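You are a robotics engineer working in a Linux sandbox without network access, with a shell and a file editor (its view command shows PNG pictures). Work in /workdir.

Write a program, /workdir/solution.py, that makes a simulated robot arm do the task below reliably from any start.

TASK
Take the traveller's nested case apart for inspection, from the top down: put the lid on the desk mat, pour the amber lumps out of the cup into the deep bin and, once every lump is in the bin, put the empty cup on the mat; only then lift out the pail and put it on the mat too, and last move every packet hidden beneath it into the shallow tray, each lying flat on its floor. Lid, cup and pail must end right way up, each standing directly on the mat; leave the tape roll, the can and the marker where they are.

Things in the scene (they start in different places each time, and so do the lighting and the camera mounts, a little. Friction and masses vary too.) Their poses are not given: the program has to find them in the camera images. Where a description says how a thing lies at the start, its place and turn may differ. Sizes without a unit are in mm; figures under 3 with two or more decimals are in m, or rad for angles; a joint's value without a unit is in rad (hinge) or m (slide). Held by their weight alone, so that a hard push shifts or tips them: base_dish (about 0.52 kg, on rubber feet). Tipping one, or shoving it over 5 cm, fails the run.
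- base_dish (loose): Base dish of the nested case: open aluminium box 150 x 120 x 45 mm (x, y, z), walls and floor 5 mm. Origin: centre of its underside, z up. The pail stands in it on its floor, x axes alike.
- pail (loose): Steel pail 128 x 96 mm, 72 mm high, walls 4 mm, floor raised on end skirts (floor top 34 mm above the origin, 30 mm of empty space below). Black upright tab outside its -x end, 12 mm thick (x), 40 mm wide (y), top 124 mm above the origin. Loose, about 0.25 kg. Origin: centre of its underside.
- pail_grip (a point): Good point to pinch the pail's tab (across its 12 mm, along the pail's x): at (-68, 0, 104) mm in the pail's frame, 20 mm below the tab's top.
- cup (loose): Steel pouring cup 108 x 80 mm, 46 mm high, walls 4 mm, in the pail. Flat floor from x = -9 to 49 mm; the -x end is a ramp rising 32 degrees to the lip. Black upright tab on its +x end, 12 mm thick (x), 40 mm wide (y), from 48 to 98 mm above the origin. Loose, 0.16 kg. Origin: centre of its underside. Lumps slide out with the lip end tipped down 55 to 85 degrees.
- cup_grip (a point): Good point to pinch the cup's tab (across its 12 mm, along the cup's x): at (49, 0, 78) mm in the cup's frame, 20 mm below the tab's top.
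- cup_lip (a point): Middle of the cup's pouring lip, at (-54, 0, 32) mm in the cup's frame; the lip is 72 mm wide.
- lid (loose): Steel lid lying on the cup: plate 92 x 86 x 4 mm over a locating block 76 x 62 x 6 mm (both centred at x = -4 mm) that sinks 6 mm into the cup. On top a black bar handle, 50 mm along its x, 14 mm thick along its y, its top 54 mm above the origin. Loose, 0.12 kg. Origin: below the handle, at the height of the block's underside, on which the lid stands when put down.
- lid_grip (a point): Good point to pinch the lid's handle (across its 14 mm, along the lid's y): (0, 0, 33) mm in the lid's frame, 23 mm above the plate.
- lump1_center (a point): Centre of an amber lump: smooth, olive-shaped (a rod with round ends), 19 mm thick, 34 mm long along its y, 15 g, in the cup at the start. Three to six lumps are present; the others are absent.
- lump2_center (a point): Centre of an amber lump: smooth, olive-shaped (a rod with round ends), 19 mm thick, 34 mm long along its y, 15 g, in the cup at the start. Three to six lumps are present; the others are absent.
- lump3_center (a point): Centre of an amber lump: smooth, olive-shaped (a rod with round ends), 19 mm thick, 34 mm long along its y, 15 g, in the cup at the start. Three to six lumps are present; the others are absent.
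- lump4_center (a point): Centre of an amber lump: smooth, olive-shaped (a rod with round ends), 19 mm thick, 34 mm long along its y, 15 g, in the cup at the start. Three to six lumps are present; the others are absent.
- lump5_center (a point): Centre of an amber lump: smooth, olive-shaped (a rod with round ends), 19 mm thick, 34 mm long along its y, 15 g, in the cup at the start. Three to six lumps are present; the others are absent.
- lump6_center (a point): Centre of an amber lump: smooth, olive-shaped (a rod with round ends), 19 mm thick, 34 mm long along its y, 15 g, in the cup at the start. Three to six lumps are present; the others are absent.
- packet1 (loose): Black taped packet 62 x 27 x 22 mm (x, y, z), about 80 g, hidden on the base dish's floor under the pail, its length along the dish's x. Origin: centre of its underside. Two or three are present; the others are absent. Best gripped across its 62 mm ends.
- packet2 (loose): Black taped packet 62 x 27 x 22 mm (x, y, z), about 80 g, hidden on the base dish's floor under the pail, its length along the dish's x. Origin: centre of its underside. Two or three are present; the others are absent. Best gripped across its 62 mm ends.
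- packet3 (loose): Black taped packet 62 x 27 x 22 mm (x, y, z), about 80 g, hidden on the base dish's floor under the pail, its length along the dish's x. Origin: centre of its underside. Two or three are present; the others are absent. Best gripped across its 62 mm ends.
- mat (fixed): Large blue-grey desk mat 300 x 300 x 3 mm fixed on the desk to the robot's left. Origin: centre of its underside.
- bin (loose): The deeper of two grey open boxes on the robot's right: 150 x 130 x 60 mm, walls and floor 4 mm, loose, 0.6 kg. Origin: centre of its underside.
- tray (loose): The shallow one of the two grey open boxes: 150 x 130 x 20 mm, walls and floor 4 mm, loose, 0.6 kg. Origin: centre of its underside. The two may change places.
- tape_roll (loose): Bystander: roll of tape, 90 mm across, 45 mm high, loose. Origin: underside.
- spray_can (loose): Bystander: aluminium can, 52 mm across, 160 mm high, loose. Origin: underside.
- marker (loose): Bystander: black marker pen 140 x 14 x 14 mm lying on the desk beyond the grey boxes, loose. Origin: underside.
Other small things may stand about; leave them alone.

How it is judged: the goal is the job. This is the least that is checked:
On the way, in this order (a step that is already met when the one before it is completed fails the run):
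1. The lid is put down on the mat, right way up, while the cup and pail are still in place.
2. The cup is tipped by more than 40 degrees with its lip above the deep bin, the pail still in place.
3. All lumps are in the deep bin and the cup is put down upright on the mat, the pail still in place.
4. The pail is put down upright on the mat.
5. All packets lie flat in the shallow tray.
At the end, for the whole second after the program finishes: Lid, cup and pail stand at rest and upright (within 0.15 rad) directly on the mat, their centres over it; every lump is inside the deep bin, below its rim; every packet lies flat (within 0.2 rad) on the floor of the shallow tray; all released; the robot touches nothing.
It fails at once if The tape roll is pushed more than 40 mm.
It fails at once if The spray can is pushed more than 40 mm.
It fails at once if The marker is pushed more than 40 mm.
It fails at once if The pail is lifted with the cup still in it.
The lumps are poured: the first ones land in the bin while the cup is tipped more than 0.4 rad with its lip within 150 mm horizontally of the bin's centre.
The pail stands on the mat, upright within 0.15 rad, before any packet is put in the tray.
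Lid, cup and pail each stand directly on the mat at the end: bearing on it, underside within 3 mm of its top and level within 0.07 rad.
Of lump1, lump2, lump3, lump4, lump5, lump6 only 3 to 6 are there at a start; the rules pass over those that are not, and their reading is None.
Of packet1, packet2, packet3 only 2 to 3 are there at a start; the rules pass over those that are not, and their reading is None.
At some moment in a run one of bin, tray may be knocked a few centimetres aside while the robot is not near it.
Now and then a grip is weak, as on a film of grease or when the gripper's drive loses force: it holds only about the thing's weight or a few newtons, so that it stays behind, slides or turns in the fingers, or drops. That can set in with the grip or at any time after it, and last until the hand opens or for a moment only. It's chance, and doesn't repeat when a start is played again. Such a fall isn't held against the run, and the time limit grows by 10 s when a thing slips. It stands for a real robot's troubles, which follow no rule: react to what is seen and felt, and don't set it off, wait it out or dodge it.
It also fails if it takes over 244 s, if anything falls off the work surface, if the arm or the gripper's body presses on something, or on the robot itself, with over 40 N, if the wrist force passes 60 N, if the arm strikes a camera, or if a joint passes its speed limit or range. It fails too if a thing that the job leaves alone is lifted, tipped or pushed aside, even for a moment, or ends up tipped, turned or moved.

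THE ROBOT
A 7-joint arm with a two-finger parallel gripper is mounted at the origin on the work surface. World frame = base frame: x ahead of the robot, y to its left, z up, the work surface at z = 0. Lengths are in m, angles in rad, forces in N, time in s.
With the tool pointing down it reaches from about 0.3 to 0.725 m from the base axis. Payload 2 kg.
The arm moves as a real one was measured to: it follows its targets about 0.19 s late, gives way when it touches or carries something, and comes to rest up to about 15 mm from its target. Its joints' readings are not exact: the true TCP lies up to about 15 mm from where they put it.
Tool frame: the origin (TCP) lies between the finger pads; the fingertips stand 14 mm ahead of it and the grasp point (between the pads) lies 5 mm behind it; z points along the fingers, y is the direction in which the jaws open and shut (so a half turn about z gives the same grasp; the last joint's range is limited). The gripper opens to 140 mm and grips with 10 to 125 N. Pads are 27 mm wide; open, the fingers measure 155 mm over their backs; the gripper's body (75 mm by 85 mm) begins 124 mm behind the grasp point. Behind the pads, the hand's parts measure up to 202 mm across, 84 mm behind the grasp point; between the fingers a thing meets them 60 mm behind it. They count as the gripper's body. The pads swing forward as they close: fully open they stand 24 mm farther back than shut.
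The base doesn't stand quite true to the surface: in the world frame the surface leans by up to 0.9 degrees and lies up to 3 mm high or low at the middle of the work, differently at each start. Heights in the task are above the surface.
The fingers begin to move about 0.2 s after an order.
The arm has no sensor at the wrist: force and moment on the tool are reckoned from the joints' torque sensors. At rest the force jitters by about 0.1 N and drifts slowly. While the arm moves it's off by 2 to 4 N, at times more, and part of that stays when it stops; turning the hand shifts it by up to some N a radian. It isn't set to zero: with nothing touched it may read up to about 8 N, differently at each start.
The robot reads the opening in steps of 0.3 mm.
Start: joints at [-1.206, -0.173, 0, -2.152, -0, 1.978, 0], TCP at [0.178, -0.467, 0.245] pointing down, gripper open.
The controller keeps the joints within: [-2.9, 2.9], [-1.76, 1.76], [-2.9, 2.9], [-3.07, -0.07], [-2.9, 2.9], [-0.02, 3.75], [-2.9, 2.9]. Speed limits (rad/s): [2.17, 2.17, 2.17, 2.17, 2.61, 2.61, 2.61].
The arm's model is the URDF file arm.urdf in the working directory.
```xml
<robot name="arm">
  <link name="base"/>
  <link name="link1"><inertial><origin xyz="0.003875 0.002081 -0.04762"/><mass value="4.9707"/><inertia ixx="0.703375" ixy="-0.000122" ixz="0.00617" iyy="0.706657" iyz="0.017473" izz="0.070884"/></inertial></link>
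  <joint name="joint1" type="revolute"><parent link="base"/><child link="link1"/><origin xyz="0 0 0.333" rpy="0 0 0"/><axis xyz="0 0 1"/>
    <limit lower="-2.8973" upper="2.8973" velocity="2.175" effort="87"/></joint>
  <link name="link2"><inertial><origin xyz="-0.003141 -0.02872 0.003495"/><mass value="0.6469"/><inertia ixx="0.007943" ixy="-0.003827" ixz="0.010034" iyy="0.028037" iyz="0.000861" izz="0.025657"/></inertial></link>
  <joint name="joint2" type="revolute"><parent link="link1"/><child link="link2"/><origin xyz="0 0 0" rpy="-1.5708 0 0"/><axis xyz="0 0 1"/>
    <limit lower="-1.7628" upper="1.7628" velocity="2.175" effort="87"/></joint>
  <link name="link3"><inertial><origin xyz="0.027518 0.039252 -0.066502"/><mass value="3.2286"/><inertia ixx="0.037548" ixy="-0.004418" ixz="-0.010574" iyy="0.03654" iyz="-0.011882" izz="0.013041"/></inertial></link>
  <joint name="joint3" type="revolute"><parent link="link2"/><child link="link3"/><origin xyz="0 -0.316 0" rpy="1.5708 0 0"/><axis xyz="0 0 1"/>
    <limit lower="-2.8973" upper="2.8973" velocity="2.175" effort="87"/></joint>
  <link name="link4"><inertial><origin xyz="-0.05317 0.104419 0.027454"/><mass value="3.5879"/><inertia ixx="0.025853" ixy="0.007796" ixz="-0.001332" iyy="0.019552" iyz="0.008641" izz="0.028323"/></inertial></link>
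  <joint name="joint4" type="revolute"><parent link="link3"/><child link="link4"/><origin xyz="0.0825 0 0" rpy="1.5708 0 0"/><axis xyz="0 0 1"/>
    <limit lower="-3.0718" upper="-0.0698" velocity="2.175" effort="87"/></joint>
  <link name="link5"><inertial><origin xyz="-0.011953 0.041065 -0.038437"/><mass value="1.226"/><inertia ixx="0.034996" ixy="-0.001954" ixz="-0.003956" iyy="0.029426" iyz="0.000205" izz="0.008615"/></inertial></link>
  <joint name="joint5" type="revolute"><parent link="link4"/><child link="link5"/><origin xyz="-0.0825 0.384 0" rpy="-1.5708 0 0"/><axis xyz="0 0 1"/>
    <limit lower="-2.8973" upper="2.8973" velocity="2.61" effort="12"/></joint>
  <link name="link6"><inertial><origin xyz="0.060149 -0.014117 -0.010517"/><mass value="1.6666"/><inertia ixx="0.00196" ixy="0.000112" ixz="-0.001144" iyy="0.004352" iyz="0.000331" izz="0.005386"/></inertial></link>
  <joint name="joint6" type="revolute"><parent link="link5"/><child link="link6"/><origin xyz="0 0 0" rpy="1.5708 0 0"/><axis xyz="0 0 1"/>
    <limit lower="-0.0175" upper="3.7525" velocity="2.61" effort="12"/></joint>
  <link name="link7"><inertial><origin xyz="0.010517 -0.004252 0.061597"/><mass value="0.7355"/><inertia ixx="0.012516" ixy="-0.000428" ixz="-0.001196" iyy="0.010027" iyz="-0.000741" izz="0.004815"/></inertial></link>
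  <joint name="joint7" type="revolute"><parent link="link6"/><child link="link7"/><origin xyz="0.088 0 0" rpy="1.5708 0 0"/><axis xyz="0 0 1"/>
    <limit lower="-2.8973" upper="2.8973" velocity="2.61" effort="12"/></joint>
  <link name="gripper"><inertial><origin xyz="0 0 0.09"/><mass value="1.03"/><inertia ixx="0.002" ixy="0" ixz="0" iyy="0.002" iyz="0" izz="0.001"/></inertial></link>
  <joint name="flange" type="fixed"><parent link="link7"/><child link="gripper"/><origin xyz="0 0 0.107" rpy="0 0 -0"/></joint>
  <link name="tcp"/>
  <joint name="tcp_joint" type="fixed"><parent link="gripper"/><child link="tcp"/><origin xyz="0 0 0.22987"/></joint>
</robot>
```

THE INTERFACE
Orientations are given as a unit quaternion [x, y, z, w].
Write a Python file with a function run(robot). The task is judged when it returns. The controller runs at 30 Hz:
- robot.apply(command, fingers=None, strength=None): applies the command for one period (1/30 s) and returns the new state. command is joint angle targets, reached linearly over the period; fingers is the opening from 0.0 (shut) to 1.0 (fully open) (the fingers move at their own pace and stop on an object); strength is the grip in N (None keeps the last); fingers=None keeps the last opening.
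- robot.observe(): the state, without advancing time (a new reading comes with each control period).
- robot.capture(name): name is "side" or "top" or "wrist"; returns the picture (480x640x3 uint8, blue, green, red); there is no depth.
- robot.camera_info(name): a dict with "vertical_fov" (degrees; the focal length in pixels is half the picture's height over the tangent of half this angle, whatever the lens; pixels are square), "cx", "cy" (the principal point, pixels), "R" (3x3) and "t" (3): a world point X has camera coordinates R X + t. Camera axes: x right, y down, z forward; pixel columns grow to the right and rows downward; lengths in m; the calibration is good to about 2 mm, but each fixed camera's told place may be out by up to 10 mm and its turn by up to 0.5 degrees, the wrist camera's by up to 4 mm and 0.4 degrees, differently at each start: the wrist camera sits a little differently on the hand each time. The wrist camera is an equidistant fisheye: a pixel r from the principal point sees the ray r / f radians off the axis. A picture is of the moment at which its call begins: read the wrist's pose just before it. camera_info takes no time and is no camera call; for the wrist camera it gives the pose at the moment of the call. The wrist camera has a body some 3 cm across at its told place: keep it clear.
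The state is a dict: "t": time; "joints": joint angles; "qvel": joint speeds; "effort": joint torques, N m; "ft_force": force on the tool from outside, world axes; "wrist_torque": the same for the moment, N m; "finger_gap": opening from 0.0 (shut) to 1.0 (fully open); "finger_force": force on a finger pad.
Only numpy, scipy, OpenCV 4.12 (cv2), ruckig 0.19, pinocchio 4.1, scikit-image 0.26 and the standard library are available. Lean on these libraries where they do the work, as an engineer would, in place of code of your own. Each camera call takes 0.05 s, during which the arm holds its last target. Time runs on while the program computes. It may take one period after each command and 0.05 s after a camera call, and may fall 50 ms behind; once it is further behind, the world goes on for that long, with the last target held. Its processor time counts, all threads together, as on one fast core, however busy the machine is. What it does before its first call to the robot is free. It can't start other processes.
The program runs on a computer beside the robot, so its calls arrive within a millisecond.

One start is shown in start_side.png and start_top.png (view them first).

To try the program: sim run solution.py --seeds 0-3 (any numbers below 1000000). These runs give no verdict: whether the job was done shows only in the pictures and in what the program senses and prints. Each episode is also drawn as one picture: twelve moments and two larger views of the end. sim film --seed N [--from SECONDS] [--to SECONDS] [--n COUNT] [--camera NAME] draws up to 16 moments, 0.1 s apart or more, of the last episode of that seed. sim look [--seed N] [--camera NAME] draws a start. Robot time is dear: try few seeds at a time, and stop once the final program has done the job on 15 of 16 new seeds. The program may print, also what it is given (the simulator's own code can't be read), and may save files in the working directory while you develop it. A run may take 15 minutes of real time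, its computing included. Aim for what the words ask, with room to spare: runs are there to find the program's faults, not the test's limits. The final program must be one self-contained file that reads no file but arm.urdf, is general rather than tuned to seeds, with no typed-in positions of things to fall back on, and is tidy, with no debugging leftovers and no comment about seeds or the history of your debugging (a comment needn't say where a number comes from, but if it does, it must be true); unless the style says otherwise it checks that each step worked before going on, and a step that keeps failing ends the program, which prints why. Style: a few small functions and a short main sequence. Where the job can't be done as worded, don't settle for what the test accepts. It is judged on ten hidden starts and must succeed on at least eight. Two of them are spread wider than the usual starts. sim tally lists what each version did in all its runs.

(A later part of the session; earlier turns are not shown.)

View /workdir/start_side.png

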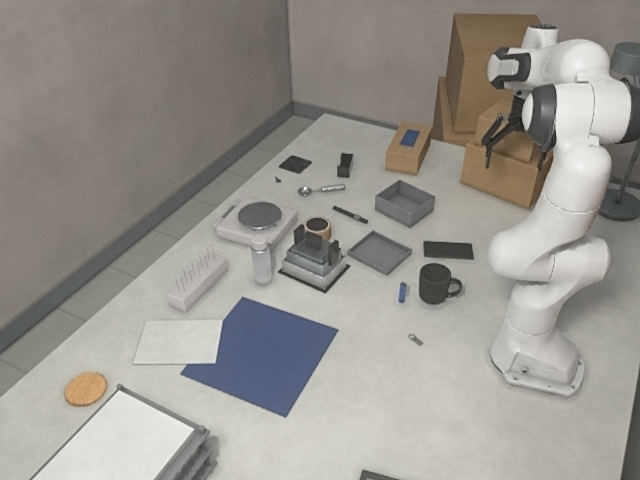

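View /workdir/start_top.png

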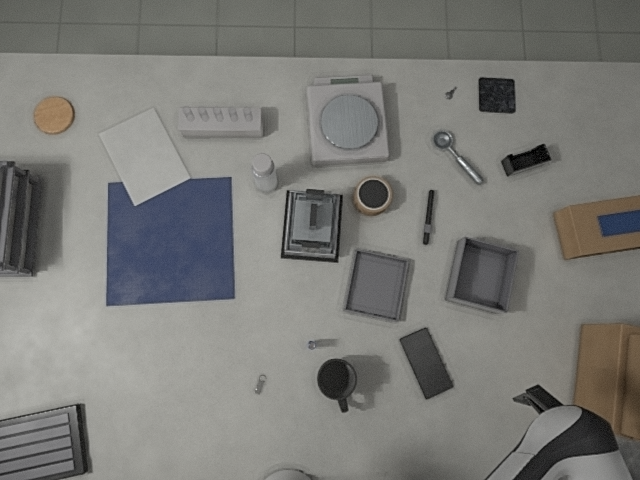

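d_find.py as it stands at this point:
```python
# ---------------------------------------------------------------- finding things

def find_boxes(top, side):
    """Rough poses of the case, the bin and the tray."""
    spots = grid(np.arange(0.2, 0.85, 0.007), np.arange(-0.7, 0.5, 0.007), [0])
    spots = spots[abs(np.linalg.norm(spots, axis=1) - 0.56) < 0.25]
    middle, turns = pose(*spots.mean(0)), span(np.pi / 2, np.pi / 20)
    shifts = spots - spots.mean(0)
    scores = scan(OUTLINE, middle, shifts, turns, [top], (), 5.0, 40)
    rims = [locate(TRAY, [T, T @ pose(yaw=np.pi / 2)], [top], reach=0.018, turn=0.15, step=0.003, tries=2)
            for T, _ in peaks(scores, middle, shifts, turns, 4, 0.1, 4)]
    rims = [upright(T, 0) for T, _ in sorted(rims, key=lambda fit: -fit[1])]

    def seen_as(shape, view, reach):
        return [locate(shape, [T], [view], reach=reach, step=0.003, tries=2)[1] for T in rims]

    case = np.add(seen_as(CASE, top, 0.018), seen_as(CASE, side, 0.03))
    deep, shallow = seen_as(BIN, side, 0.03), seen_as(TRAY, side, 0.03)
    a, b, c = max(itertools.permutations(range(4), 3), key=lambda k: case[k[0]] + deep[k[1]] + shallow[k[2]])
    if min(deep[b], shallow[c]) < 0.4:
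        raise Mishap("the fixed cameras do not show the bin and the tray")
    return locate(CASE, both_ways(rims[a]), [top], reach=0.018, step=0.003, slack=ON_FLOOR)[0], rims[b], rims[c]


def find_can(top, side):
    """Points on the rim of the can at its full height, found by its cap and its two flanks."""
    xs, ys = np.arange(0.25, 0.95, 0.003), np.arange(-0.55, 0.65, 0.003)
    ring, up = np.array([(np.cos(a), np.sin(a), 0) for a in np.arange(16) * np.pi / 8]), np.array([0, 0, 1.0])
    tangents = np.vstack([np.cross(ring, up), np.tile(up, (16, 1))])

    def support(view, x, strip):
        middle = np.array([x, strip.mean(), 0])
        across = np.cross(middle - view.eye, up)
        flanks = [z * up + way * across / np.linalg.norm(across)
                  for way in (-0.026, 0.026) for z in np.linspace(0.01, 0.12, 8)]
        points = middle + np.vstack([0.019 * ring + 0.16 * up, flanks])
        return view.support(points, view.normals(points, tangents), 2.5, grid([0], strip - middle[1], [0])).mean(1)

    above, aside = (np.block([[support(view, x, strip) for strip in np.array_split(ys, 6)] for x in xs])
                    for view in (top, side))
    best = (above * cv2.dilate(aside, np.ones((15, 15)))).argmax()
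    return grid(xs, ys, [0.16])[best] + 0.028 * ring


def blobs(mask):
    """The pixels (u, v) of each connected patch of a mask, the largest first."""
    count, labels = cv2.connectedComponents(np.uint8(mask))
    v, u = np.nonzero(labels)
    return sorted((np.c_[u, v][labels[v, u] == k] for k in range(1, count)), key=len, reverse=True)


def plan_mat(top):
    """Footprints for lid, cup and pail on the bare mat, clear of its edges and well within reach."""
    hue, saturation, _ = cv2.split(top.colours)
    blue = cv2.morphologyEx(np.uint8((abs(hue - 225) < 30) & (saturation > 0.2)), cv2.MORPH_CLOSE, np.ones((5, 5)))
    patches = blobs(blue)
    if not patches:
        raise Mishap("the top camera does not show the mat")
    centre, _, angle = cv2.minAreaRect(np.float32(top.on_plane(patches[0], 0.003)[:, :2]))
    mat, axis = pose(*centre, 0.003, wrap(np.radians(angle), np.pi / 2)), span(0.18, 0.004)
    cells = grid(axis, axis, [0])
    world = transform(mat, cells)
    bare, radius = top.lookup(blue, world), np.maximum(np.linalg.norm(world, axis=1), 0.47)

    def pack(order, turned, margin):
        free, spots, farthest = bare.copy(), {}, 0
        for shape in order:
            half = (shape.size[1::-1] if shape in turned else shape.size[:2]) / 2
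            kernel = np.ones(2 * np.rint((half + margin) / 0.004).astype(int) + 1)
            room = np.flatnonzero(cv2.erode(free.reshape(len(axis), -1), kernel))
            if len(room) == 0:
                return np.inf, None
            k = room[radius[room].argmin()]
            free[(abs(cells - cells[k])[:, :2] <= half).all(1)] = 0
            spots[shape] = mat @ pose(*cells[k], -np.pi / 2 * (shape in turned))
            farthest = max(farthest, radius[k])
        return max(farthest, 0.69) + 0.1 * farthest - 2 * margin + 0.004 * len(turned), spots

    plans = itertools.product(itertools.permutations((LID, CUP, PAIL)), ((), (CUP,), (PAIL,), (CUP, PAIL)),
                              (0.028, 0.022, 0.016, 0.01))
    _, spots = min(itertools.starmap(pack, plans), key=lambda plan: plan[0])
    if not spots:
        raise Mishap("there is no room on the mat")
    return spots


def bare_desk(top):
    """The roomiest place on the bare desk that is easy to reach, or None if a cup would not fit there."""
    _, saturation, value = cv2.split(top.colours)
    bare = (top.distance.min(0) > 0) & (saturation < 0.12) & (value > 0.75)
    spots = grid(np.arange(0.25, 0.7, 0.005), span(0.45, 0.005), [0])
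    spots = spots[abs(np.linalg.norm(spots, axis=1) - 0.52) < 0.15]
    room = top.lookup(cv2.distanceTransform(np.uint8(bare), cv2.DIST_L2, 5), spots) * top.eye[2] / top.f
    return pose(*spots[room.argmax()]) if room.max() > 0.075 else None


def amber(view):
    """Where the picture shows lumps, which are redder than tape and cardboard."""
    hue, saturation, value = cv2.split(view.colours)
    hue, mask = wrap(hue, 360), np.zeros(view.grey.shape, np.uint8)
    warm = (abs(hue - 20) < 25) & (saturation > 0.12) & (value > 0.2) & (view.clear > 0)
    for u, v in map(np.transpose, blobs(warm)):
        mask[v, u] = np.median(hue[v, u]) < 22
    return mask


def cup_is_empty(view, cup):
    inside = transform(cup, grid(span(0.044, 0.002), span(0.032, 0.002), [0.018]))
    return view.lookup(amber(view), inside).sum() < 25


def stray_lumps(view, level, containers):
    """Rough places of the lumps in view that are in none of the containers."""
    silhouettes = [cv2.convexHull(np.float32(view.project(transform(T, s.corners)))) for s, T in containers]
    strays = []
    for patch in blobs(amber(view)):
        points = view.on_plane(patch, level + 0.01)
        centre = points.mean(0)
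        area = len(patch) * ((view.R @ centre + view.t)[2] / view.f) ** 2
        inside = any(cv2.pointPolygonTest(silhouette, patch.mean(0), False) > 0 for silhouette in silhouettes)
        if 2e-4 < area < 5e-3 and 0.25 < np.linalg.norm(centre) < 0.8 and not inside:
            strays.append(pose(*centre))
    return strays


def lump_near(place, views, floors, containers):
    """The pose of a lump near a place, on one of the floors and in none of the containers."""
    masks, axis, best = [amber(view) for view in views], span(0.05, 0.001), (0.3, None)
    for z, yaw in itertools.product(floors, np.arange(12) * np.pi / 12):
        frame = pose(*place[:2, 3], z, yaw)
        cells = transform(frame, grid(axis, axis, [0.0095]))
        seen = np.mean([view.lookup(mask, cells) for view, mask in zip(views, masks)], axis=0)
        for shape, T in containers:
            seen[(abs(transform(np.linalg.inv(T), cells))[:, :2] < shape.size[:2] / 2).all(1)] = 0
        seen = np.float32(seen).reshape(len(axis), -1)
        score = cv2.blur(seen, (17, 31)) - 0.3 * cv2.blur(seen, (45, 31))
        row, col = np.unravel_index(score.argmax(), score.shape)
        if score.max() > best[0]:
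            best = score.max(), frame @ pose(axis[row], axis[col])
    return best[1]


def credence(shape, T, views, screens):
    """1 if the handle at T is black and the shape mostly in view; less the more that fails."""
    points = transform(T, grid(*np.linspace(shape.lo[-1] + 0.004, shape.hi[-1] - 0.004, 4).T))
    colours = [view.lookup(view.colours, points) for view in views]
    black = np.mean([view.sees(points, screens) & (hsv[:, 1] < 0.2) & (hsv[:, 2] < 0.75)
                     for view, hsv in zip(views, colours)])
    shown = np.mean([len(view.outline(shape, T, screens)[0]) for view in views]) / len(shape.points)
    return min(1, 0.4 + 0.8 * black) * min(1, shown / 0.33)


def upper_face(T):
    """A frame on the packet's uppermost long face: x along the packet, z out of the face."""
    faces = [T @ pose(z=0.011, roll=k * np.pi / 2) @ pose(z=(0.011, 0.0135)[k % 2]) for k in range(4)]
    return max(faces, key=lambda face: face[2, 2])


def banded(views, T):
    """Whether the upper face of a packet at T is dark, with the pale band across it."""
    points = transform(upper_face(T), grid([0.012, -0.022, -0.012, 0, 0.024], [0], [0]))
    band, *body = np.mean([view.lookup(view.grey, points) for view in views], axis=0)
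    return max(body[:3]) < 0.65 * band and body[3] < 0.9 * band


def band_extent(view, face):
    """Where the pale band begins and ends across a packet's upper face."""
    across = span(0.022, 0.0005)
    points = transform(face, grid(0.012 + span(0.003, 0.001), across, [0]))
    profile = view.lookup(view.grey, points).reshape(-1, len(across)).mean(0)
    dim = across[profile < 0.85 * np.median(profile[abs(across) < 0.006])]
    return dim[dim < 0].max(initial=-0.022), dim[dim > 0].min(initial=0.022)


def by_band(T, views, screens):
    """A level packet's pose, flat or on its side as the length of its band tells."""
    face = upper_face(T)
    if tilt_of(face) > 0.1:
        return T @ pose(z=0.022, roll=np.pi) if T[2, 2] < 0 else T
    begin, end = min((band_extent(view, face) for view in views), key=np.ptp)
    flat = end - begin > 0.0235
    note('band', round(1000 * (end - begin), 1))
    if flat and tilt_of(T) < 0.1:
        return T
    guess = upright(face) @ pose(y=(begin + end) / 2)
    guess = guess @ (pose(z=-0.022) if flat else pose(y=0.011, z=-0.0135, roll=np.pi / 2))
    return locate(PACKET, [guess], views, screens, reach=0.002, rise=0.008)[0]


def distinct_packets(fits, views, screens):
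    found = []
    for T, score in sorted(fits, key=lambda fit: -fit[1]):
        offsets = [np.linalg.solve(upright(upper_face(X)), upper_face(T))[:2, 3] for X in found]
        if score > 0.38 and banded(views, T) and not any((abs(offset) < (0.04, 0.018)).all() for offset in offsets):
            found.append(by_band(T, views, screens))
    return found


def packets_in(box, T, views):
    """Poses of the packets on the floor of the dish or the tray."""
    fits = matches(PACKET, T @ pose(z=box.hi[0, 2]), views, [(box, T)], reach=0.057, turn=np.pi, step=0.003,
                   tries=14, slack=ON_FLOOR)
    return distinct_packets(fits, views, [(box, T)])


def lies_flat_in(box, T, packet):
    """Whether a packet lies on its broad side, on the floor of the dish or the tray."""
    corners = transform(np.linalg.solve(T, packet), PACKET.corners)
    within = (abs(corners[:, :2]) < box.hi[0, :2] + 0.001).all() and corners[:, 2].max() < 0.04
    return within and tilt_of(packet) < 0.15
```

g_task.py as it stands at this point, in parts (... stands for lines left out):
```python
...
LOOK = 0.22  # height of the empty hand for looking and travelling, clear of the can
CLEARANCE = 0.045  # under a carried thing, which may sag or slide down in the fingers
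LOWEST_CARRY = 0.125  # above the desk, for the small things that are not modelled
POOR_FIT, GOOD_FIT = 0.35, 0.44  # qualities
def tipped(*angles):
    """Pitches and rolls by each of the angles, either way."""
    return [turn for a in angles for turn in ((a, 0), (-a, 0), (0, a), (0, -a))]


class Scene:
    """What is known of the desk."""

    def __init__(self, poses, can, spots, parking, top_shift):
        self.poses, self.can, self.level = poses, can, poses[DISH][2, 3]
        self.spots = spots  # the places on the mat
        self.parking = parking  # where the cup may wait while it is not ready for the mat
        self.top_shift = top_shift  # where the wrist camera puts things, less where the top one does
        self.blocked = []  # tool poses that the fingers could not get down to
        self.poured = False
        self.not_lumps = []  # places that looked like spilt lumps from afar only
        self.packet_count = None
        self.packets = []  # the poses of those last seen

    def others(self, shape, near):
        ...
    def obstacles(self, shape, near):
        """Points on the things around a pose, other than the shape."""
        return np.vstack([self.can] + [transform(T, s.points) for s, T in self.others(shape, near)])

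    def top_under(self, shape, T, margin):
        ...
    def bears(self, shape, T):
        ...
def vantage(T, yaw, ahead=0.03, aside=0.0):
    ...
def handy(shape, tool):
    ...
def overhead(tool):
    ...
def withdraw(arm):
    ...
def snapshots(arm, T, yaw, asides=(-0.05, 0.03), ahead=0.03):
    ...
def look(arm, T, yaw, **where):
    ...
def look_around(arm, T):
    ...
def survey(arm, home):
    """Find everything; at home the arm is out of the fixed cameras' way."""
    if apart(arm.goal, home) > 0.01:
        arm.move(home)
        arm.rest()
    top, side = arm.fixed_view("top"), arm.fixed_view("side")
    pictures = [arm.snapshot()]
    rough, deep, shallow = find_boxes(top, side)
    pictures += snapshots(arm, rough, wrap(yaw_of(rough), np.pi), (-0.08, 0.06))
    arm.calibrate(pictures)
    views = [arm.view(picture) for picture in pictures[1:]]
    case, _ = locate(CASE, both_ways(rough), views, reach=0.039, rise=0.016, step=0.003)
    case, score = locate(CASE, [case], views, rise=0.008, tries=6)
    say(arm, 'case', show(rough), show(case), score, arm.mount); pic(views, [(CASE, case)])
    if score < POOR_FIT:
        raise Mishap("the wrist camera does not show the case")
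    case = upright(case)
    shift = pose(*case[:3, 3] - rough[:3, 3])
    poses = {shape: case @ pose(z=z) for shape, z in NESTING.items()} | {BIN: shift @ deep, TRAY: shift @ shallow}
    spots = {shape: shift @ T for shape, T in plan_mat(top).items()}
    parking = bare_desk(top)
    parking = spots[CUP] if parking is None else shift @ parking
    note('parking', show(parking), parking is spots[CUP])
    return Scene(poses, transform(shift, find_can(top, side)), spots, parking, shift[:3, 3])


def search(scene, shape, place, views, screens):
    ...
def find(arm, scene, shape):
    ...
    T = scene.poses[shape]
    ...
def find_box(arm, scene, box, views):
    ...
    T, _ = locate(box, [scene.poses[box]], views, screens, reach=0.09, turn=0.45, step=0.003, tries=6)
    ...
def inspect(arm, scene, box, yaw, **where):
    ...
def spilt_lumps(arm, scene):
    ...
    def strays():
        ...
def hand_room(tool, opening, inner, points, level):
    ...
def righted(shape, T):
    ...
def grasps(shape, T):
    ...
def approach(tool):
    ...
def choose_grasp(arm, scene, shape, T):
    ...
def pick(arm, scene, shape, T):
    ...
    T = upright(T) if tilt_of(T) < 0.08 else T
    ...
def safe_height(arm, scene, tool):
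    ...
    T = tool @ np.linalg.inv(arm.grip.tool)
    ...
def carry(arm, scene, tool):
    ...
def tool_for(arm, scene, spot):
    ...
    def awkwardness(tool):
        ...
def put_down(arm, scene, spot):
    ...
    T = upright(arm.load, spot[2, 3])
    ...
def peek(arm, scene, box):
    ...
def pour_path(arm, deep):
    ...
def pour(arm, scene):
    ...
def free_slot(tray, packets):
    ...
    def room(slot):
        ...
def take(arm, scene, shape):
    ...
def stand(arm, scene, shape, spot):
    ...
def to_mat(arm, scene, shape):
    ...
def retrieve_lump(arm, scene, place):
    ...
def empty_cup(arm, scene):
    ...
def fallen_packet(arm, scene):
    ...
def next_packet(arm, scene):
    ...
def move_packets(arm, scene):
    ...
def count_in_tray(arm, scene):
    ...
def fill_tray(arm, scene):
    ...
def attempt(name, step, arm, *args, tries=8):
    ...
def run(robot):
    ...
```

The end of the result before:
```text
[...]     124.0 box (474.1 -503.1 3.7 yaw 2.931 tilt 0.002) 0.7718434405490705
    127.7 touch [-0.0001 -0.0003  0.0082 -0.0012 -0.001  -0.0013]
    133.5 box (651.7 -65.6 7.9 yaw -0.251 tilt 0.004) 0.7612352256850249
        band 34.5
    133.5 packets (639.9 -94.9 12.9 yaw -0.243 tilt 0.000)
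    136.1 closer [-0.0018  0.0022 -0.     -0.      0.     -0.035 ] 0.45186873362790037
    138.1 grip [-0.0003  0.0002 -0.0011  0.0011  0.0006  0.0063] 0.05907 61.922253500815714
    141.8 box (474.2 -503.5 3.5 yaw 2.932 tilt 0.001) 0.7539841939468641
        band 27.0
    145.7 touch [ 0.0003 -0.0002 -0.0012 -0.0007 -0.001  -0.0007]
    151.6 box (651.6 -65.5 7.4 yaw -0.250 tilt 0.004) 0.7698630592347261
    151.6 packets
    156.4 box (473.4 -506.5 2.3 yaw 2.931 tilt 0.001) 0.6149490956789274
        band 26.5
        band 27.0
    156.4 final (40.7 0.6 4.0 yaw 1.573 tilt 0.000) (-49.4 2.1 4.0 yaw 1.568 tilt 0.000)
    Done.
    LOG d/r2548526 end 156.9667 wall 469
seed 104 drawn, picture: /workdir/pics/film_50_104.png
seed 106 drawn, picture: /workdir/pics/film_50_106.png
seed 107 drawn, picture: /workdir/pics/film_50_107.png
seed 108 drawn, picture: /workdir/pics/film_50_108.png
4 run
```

```bash
cd /workdir && cat > ends.py <<'E'
import sys,glob,cv2,numpy as np,os
ims=[]
for s in sys.argv[1:]:
    f=max(glob.glob('pics/film_*_%s.png'%s),key=os.path.getmtime);im=cv2.imread(f)[675:].copy();cv2.putText(im,s,(540,40),0,1.2,(0,0,255),2);ims.append(im)
while len(ims)%2: ims.append(ims[0]*0)
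cv2.imwrite('m.png',np.vstack([np.hstack(ims[i:i+2]) for i in range(0,len(ims),2)]))
E
python3 ends.py 104 106 107 108 100 101; sim tally | tail -3
```

View /workdir/m.png

```text
version 11, solution.py as it stands: 4 runs, on seeds 100-103; peak wrist force 10 N, highest fall 81 mm, largest shift of a thing to be left alone 0 mm
version 12, dev.py: 4 runs, on seeds 103-106; peak wrist force 30 N, highest fall 81 mm, largest shift of a thing to be left alone 0 mm
version 13, dev.py: 4 runs, on seeds 104,106-108; peak wrist force 17 N, highest fall 83 mm, largest shift of a thing to be left alone 31 mm
```

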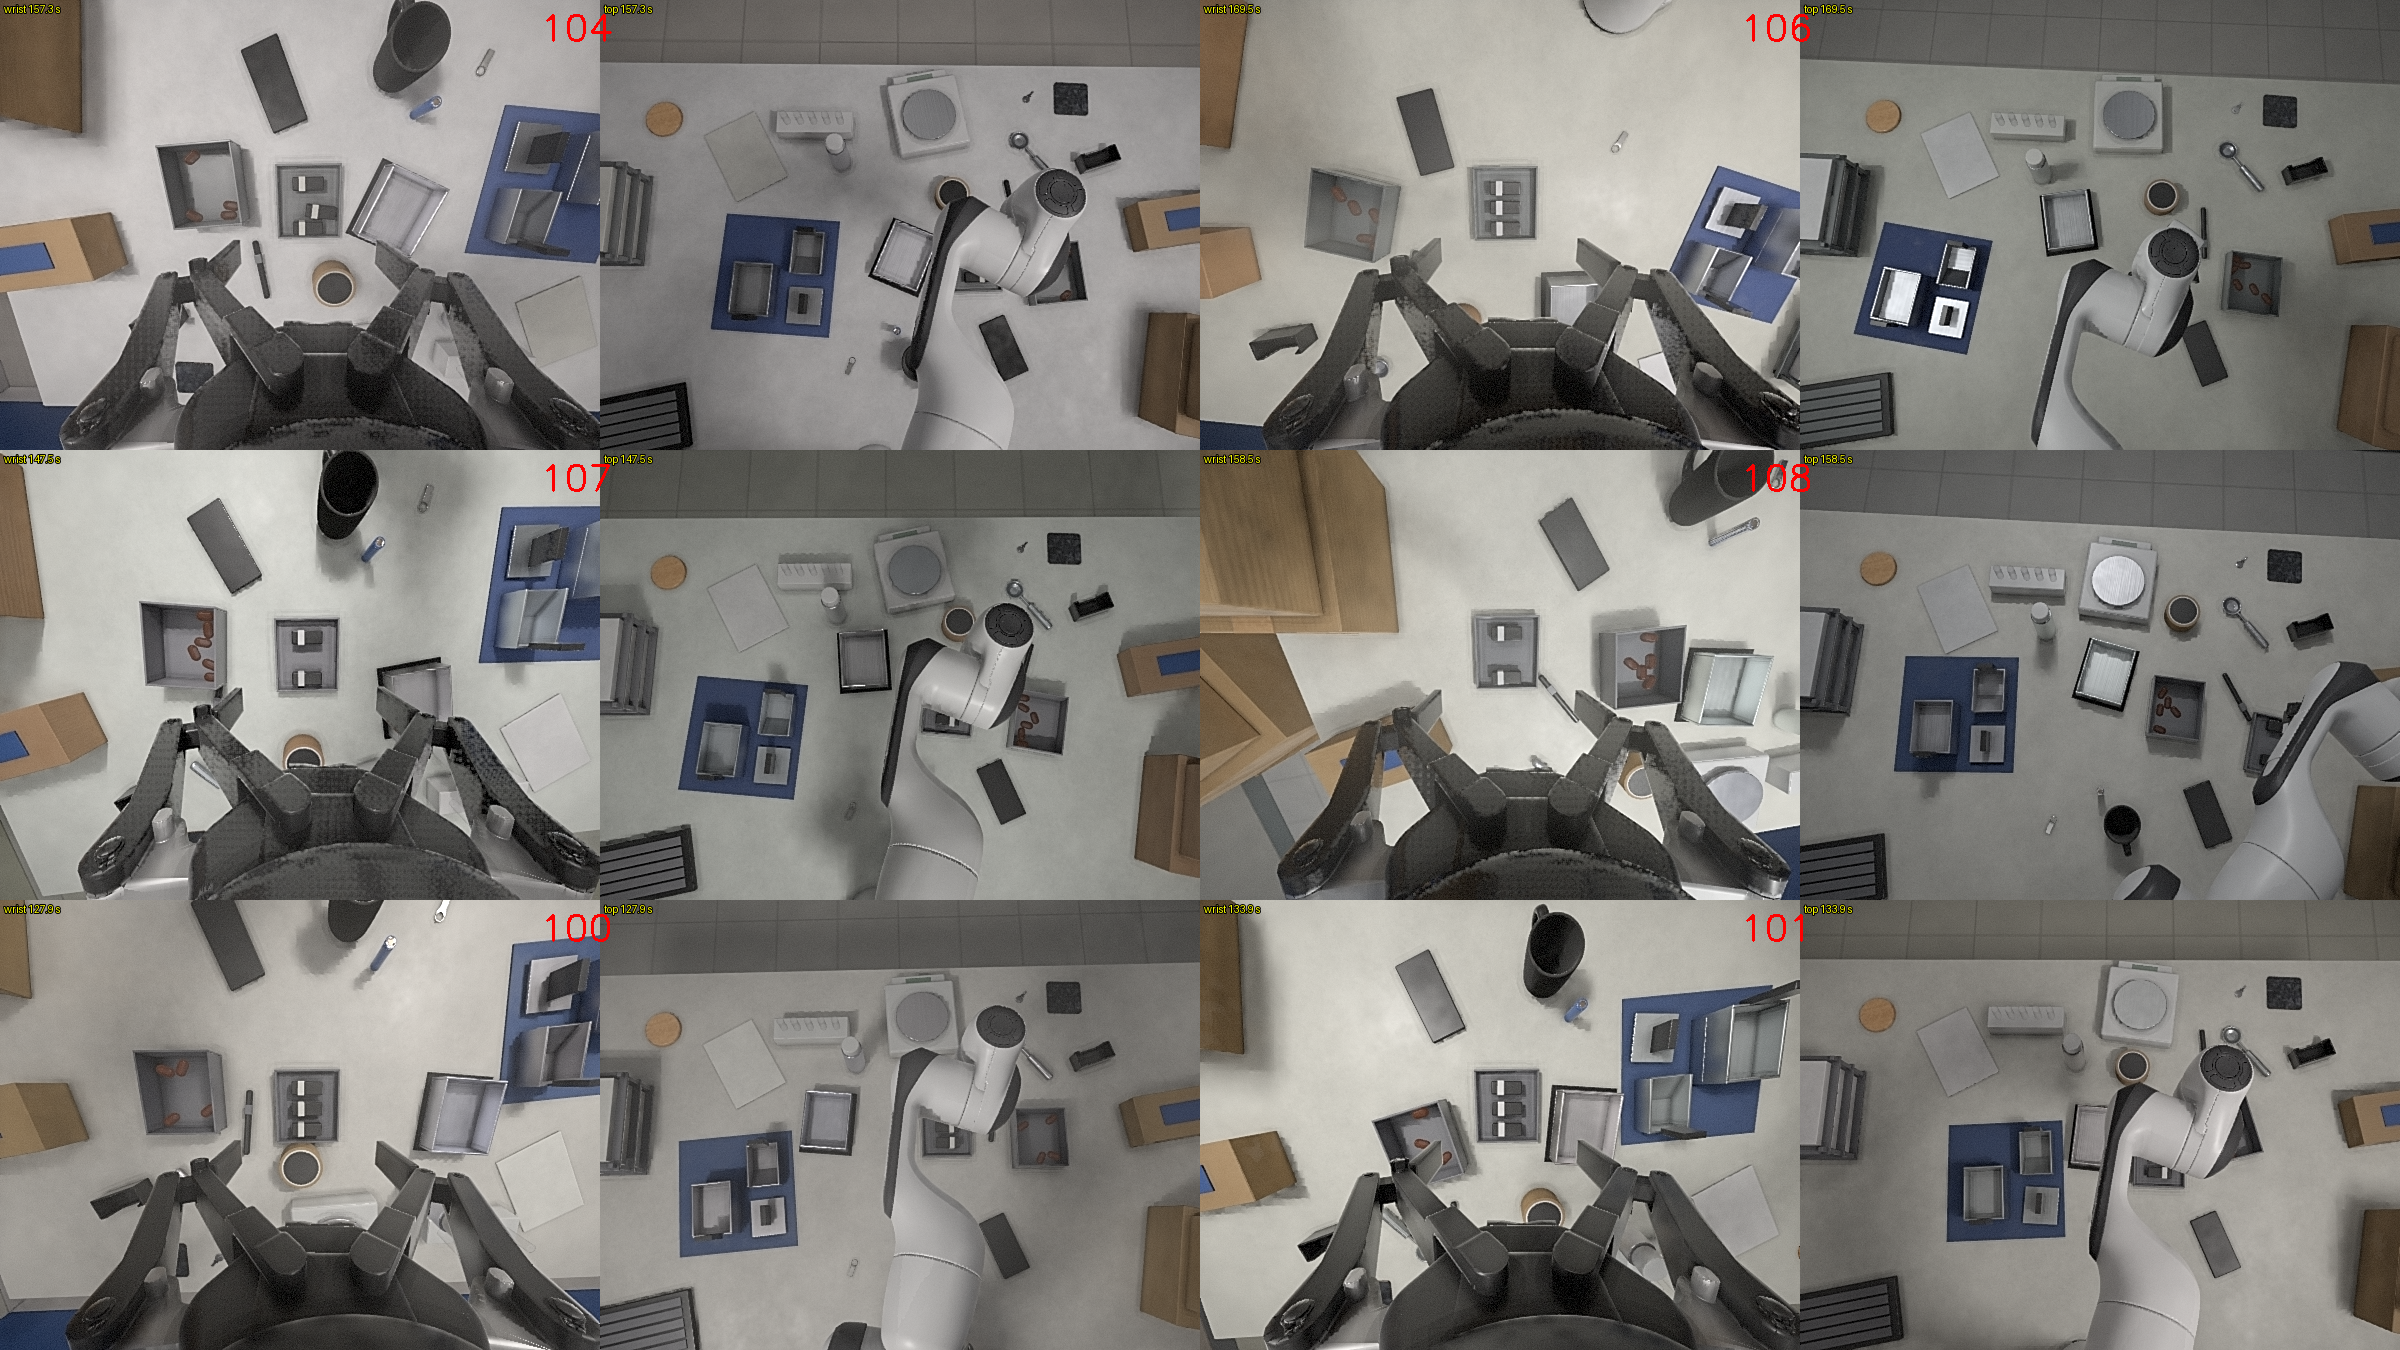

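```bash
cd /workdir && sim film --seed 108 --from 91.5 --to 123 --n 16 --camera wrist
```

```bash
cd /workdir && cat > t27.py <<'E'
exec(open('ld.py').read())
L,V=views_of('r2548526',np.array([-0.0027,-0.0009,-0.0027]))
ims=[]
for s,v in zip(L['shots'],V):
    t=s[3]['t']
    if s[0]=='wrist' and (39<t<41 or 92<t<125 or t>155):
        P=grid(np.linspace(.72,.44,400),np.linspace(-.24,-.52,400),[.007])
        im=v.lookup(v.image,P).reshape(400,400,3).copy();cv2.putText(im,'%.1f'%t,(5,25),0,.8,(0,0,255),2);ims.append(im)
sheet(ims,5)
E
python3 t27.py
```

View /workdir/m.png

```text
picture: /workdir/pics/part_8_108.png
```

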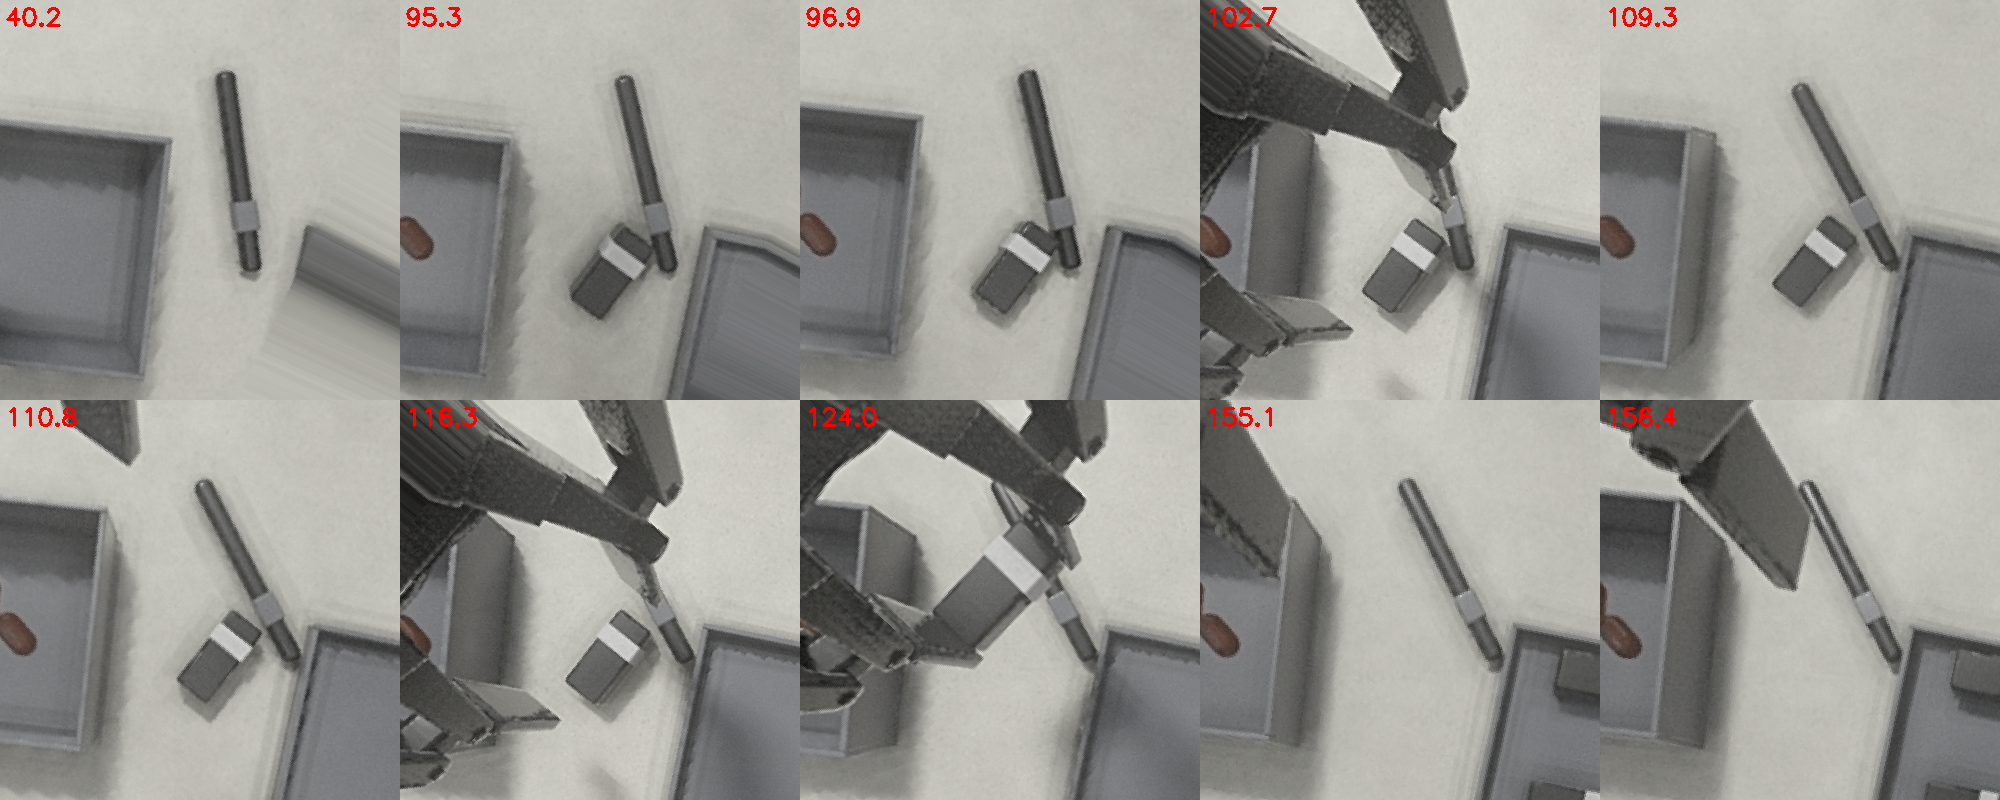

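```bash
cd /workdir && python3 - <<'E'
def sub(f,a,b):
    s=open(f).read(); assert s.count(a)==1,(f,a,s.count(a)); open(f,'w').write(s.replace(a,b))
sub('d_find.py','> 0.0235','> 0.0248')
sub('d_find.py','''def blobs(mask):''','''def over(shape, T, points, margin=0.0):
    """Which points lie within a margin of the footprint of a box."""
    return (abs(transform(np.linalg.inv(T), points))[:, :2] < shape.size[:2] / 2 + margin).all(1)


def find_clutter(top, boxes):
    """Points on black things, at the marker's height, and on tan ones, at the tape roll's."""
    hue, saturation, value = cv2.split(top.colours)
    tan = (abs(hue - 30) < 12) & (saturation > 0.2) & (value > 0.45)
    layers = [(grid(np.arange(0.2, 0.85, 0.005), span(0.6, 0.005), [z]), mask)
              for z, mask in ((0.014, value < 0.42), (0.045, tan))]
    points = np.vstack([cells[top.lookup(mask, cells)] for cells, mask in layers])
    return points[~np.any([over(shape, T, points, 0.015) for shape, T in boxes], axis=0)]


def blobs(mask):''')
sub('d_find.py','seen[(abs(transform(np.linalg.inv(T), cells))[:, :2] < shape.size[:2] / 2).all(1)] = 0','seen[over(shape, T, cells)] = 0')
sub('g_task.py','''poses, can, spots, parking, top_shift):
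        self.poses, self.can, self.level = poses, can, poses[DISH][2, 3]
''','''poses, bystanders, spots, parking, top_shift):
        self.poses, self.level = poses, poses[DISH][2, 3]
        self.bystanders = bystanders  # points on the things to be left alone
''')
sub('g_task.py','np.vstack([self.can] +','np.vstack([self.bystanders] +')
sub('g_task.py','''    return Scene(poses, transform(shift, find_can(top, side)), spots''','''    bystanders = np.vstack([find_can(top, side), find_clutter(top, [(DISH, rough), (BIN, deep), (TRAY, shallow)])])
    return Scene(poses, transform(shift, bystanders), spots''')
E
cat > t28.py <<'E'
exec(open('ld.py').read());exec(open('g_task.py').read())
ims=[]
for tag in 'r2548526 r2547394 r2553491 r2551426 r2333055 r2328192'.split():
    L=pickle.load(open('d/%s.pkl'%tag,'rb'));top,side=[View(*s[1:3]) for s in L['shots'][:2]]
    r,d,s=find_boxes(top,side);t=time.time();P=find_clutter(top,[(DISH,r),(BIN,d),(TRAY,s)]);print(len(P),time.time()-t)
    im=top.image.copy()
    for p,x in zip(P,top.project(P)): im[int(x[1]),int(x[0])]=(0,255,0) if p[2]<.02 else (255,0,0)
    ims.append(im)
    if tag=='r2548526':
        class A: pass
        a=A();a.command=[x for x in L['shots'] if x[3]['t']>96][0][3]['joints'];a.goal=forward(a.command)
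        sh=pose(.0109,-.0075,.001);S=Scene({DISH:pose(.65,-.065,.001,-.25),BIN:sh@d,TRAY:sh@s},transform(sh,P),0,0,0)
        t=time.time();choose_grasp(a,S,PACKET,pose(.5333,-.3863,.0086,-.647));print(time.time()-t)
sheet(ims,3)
E
python3 t28.py
```

View /workdir/m.png

```text
996 0.07789850234985352
    grasp cost 0.12 width 0.062 tilt 0.0 lean 0.0
0.21470165252685547
788 0.03250241279602051
906 0.032137393951416016
1054 0.039238691329956055
608 0.028981685638427734
722 0.029477596282958984
```

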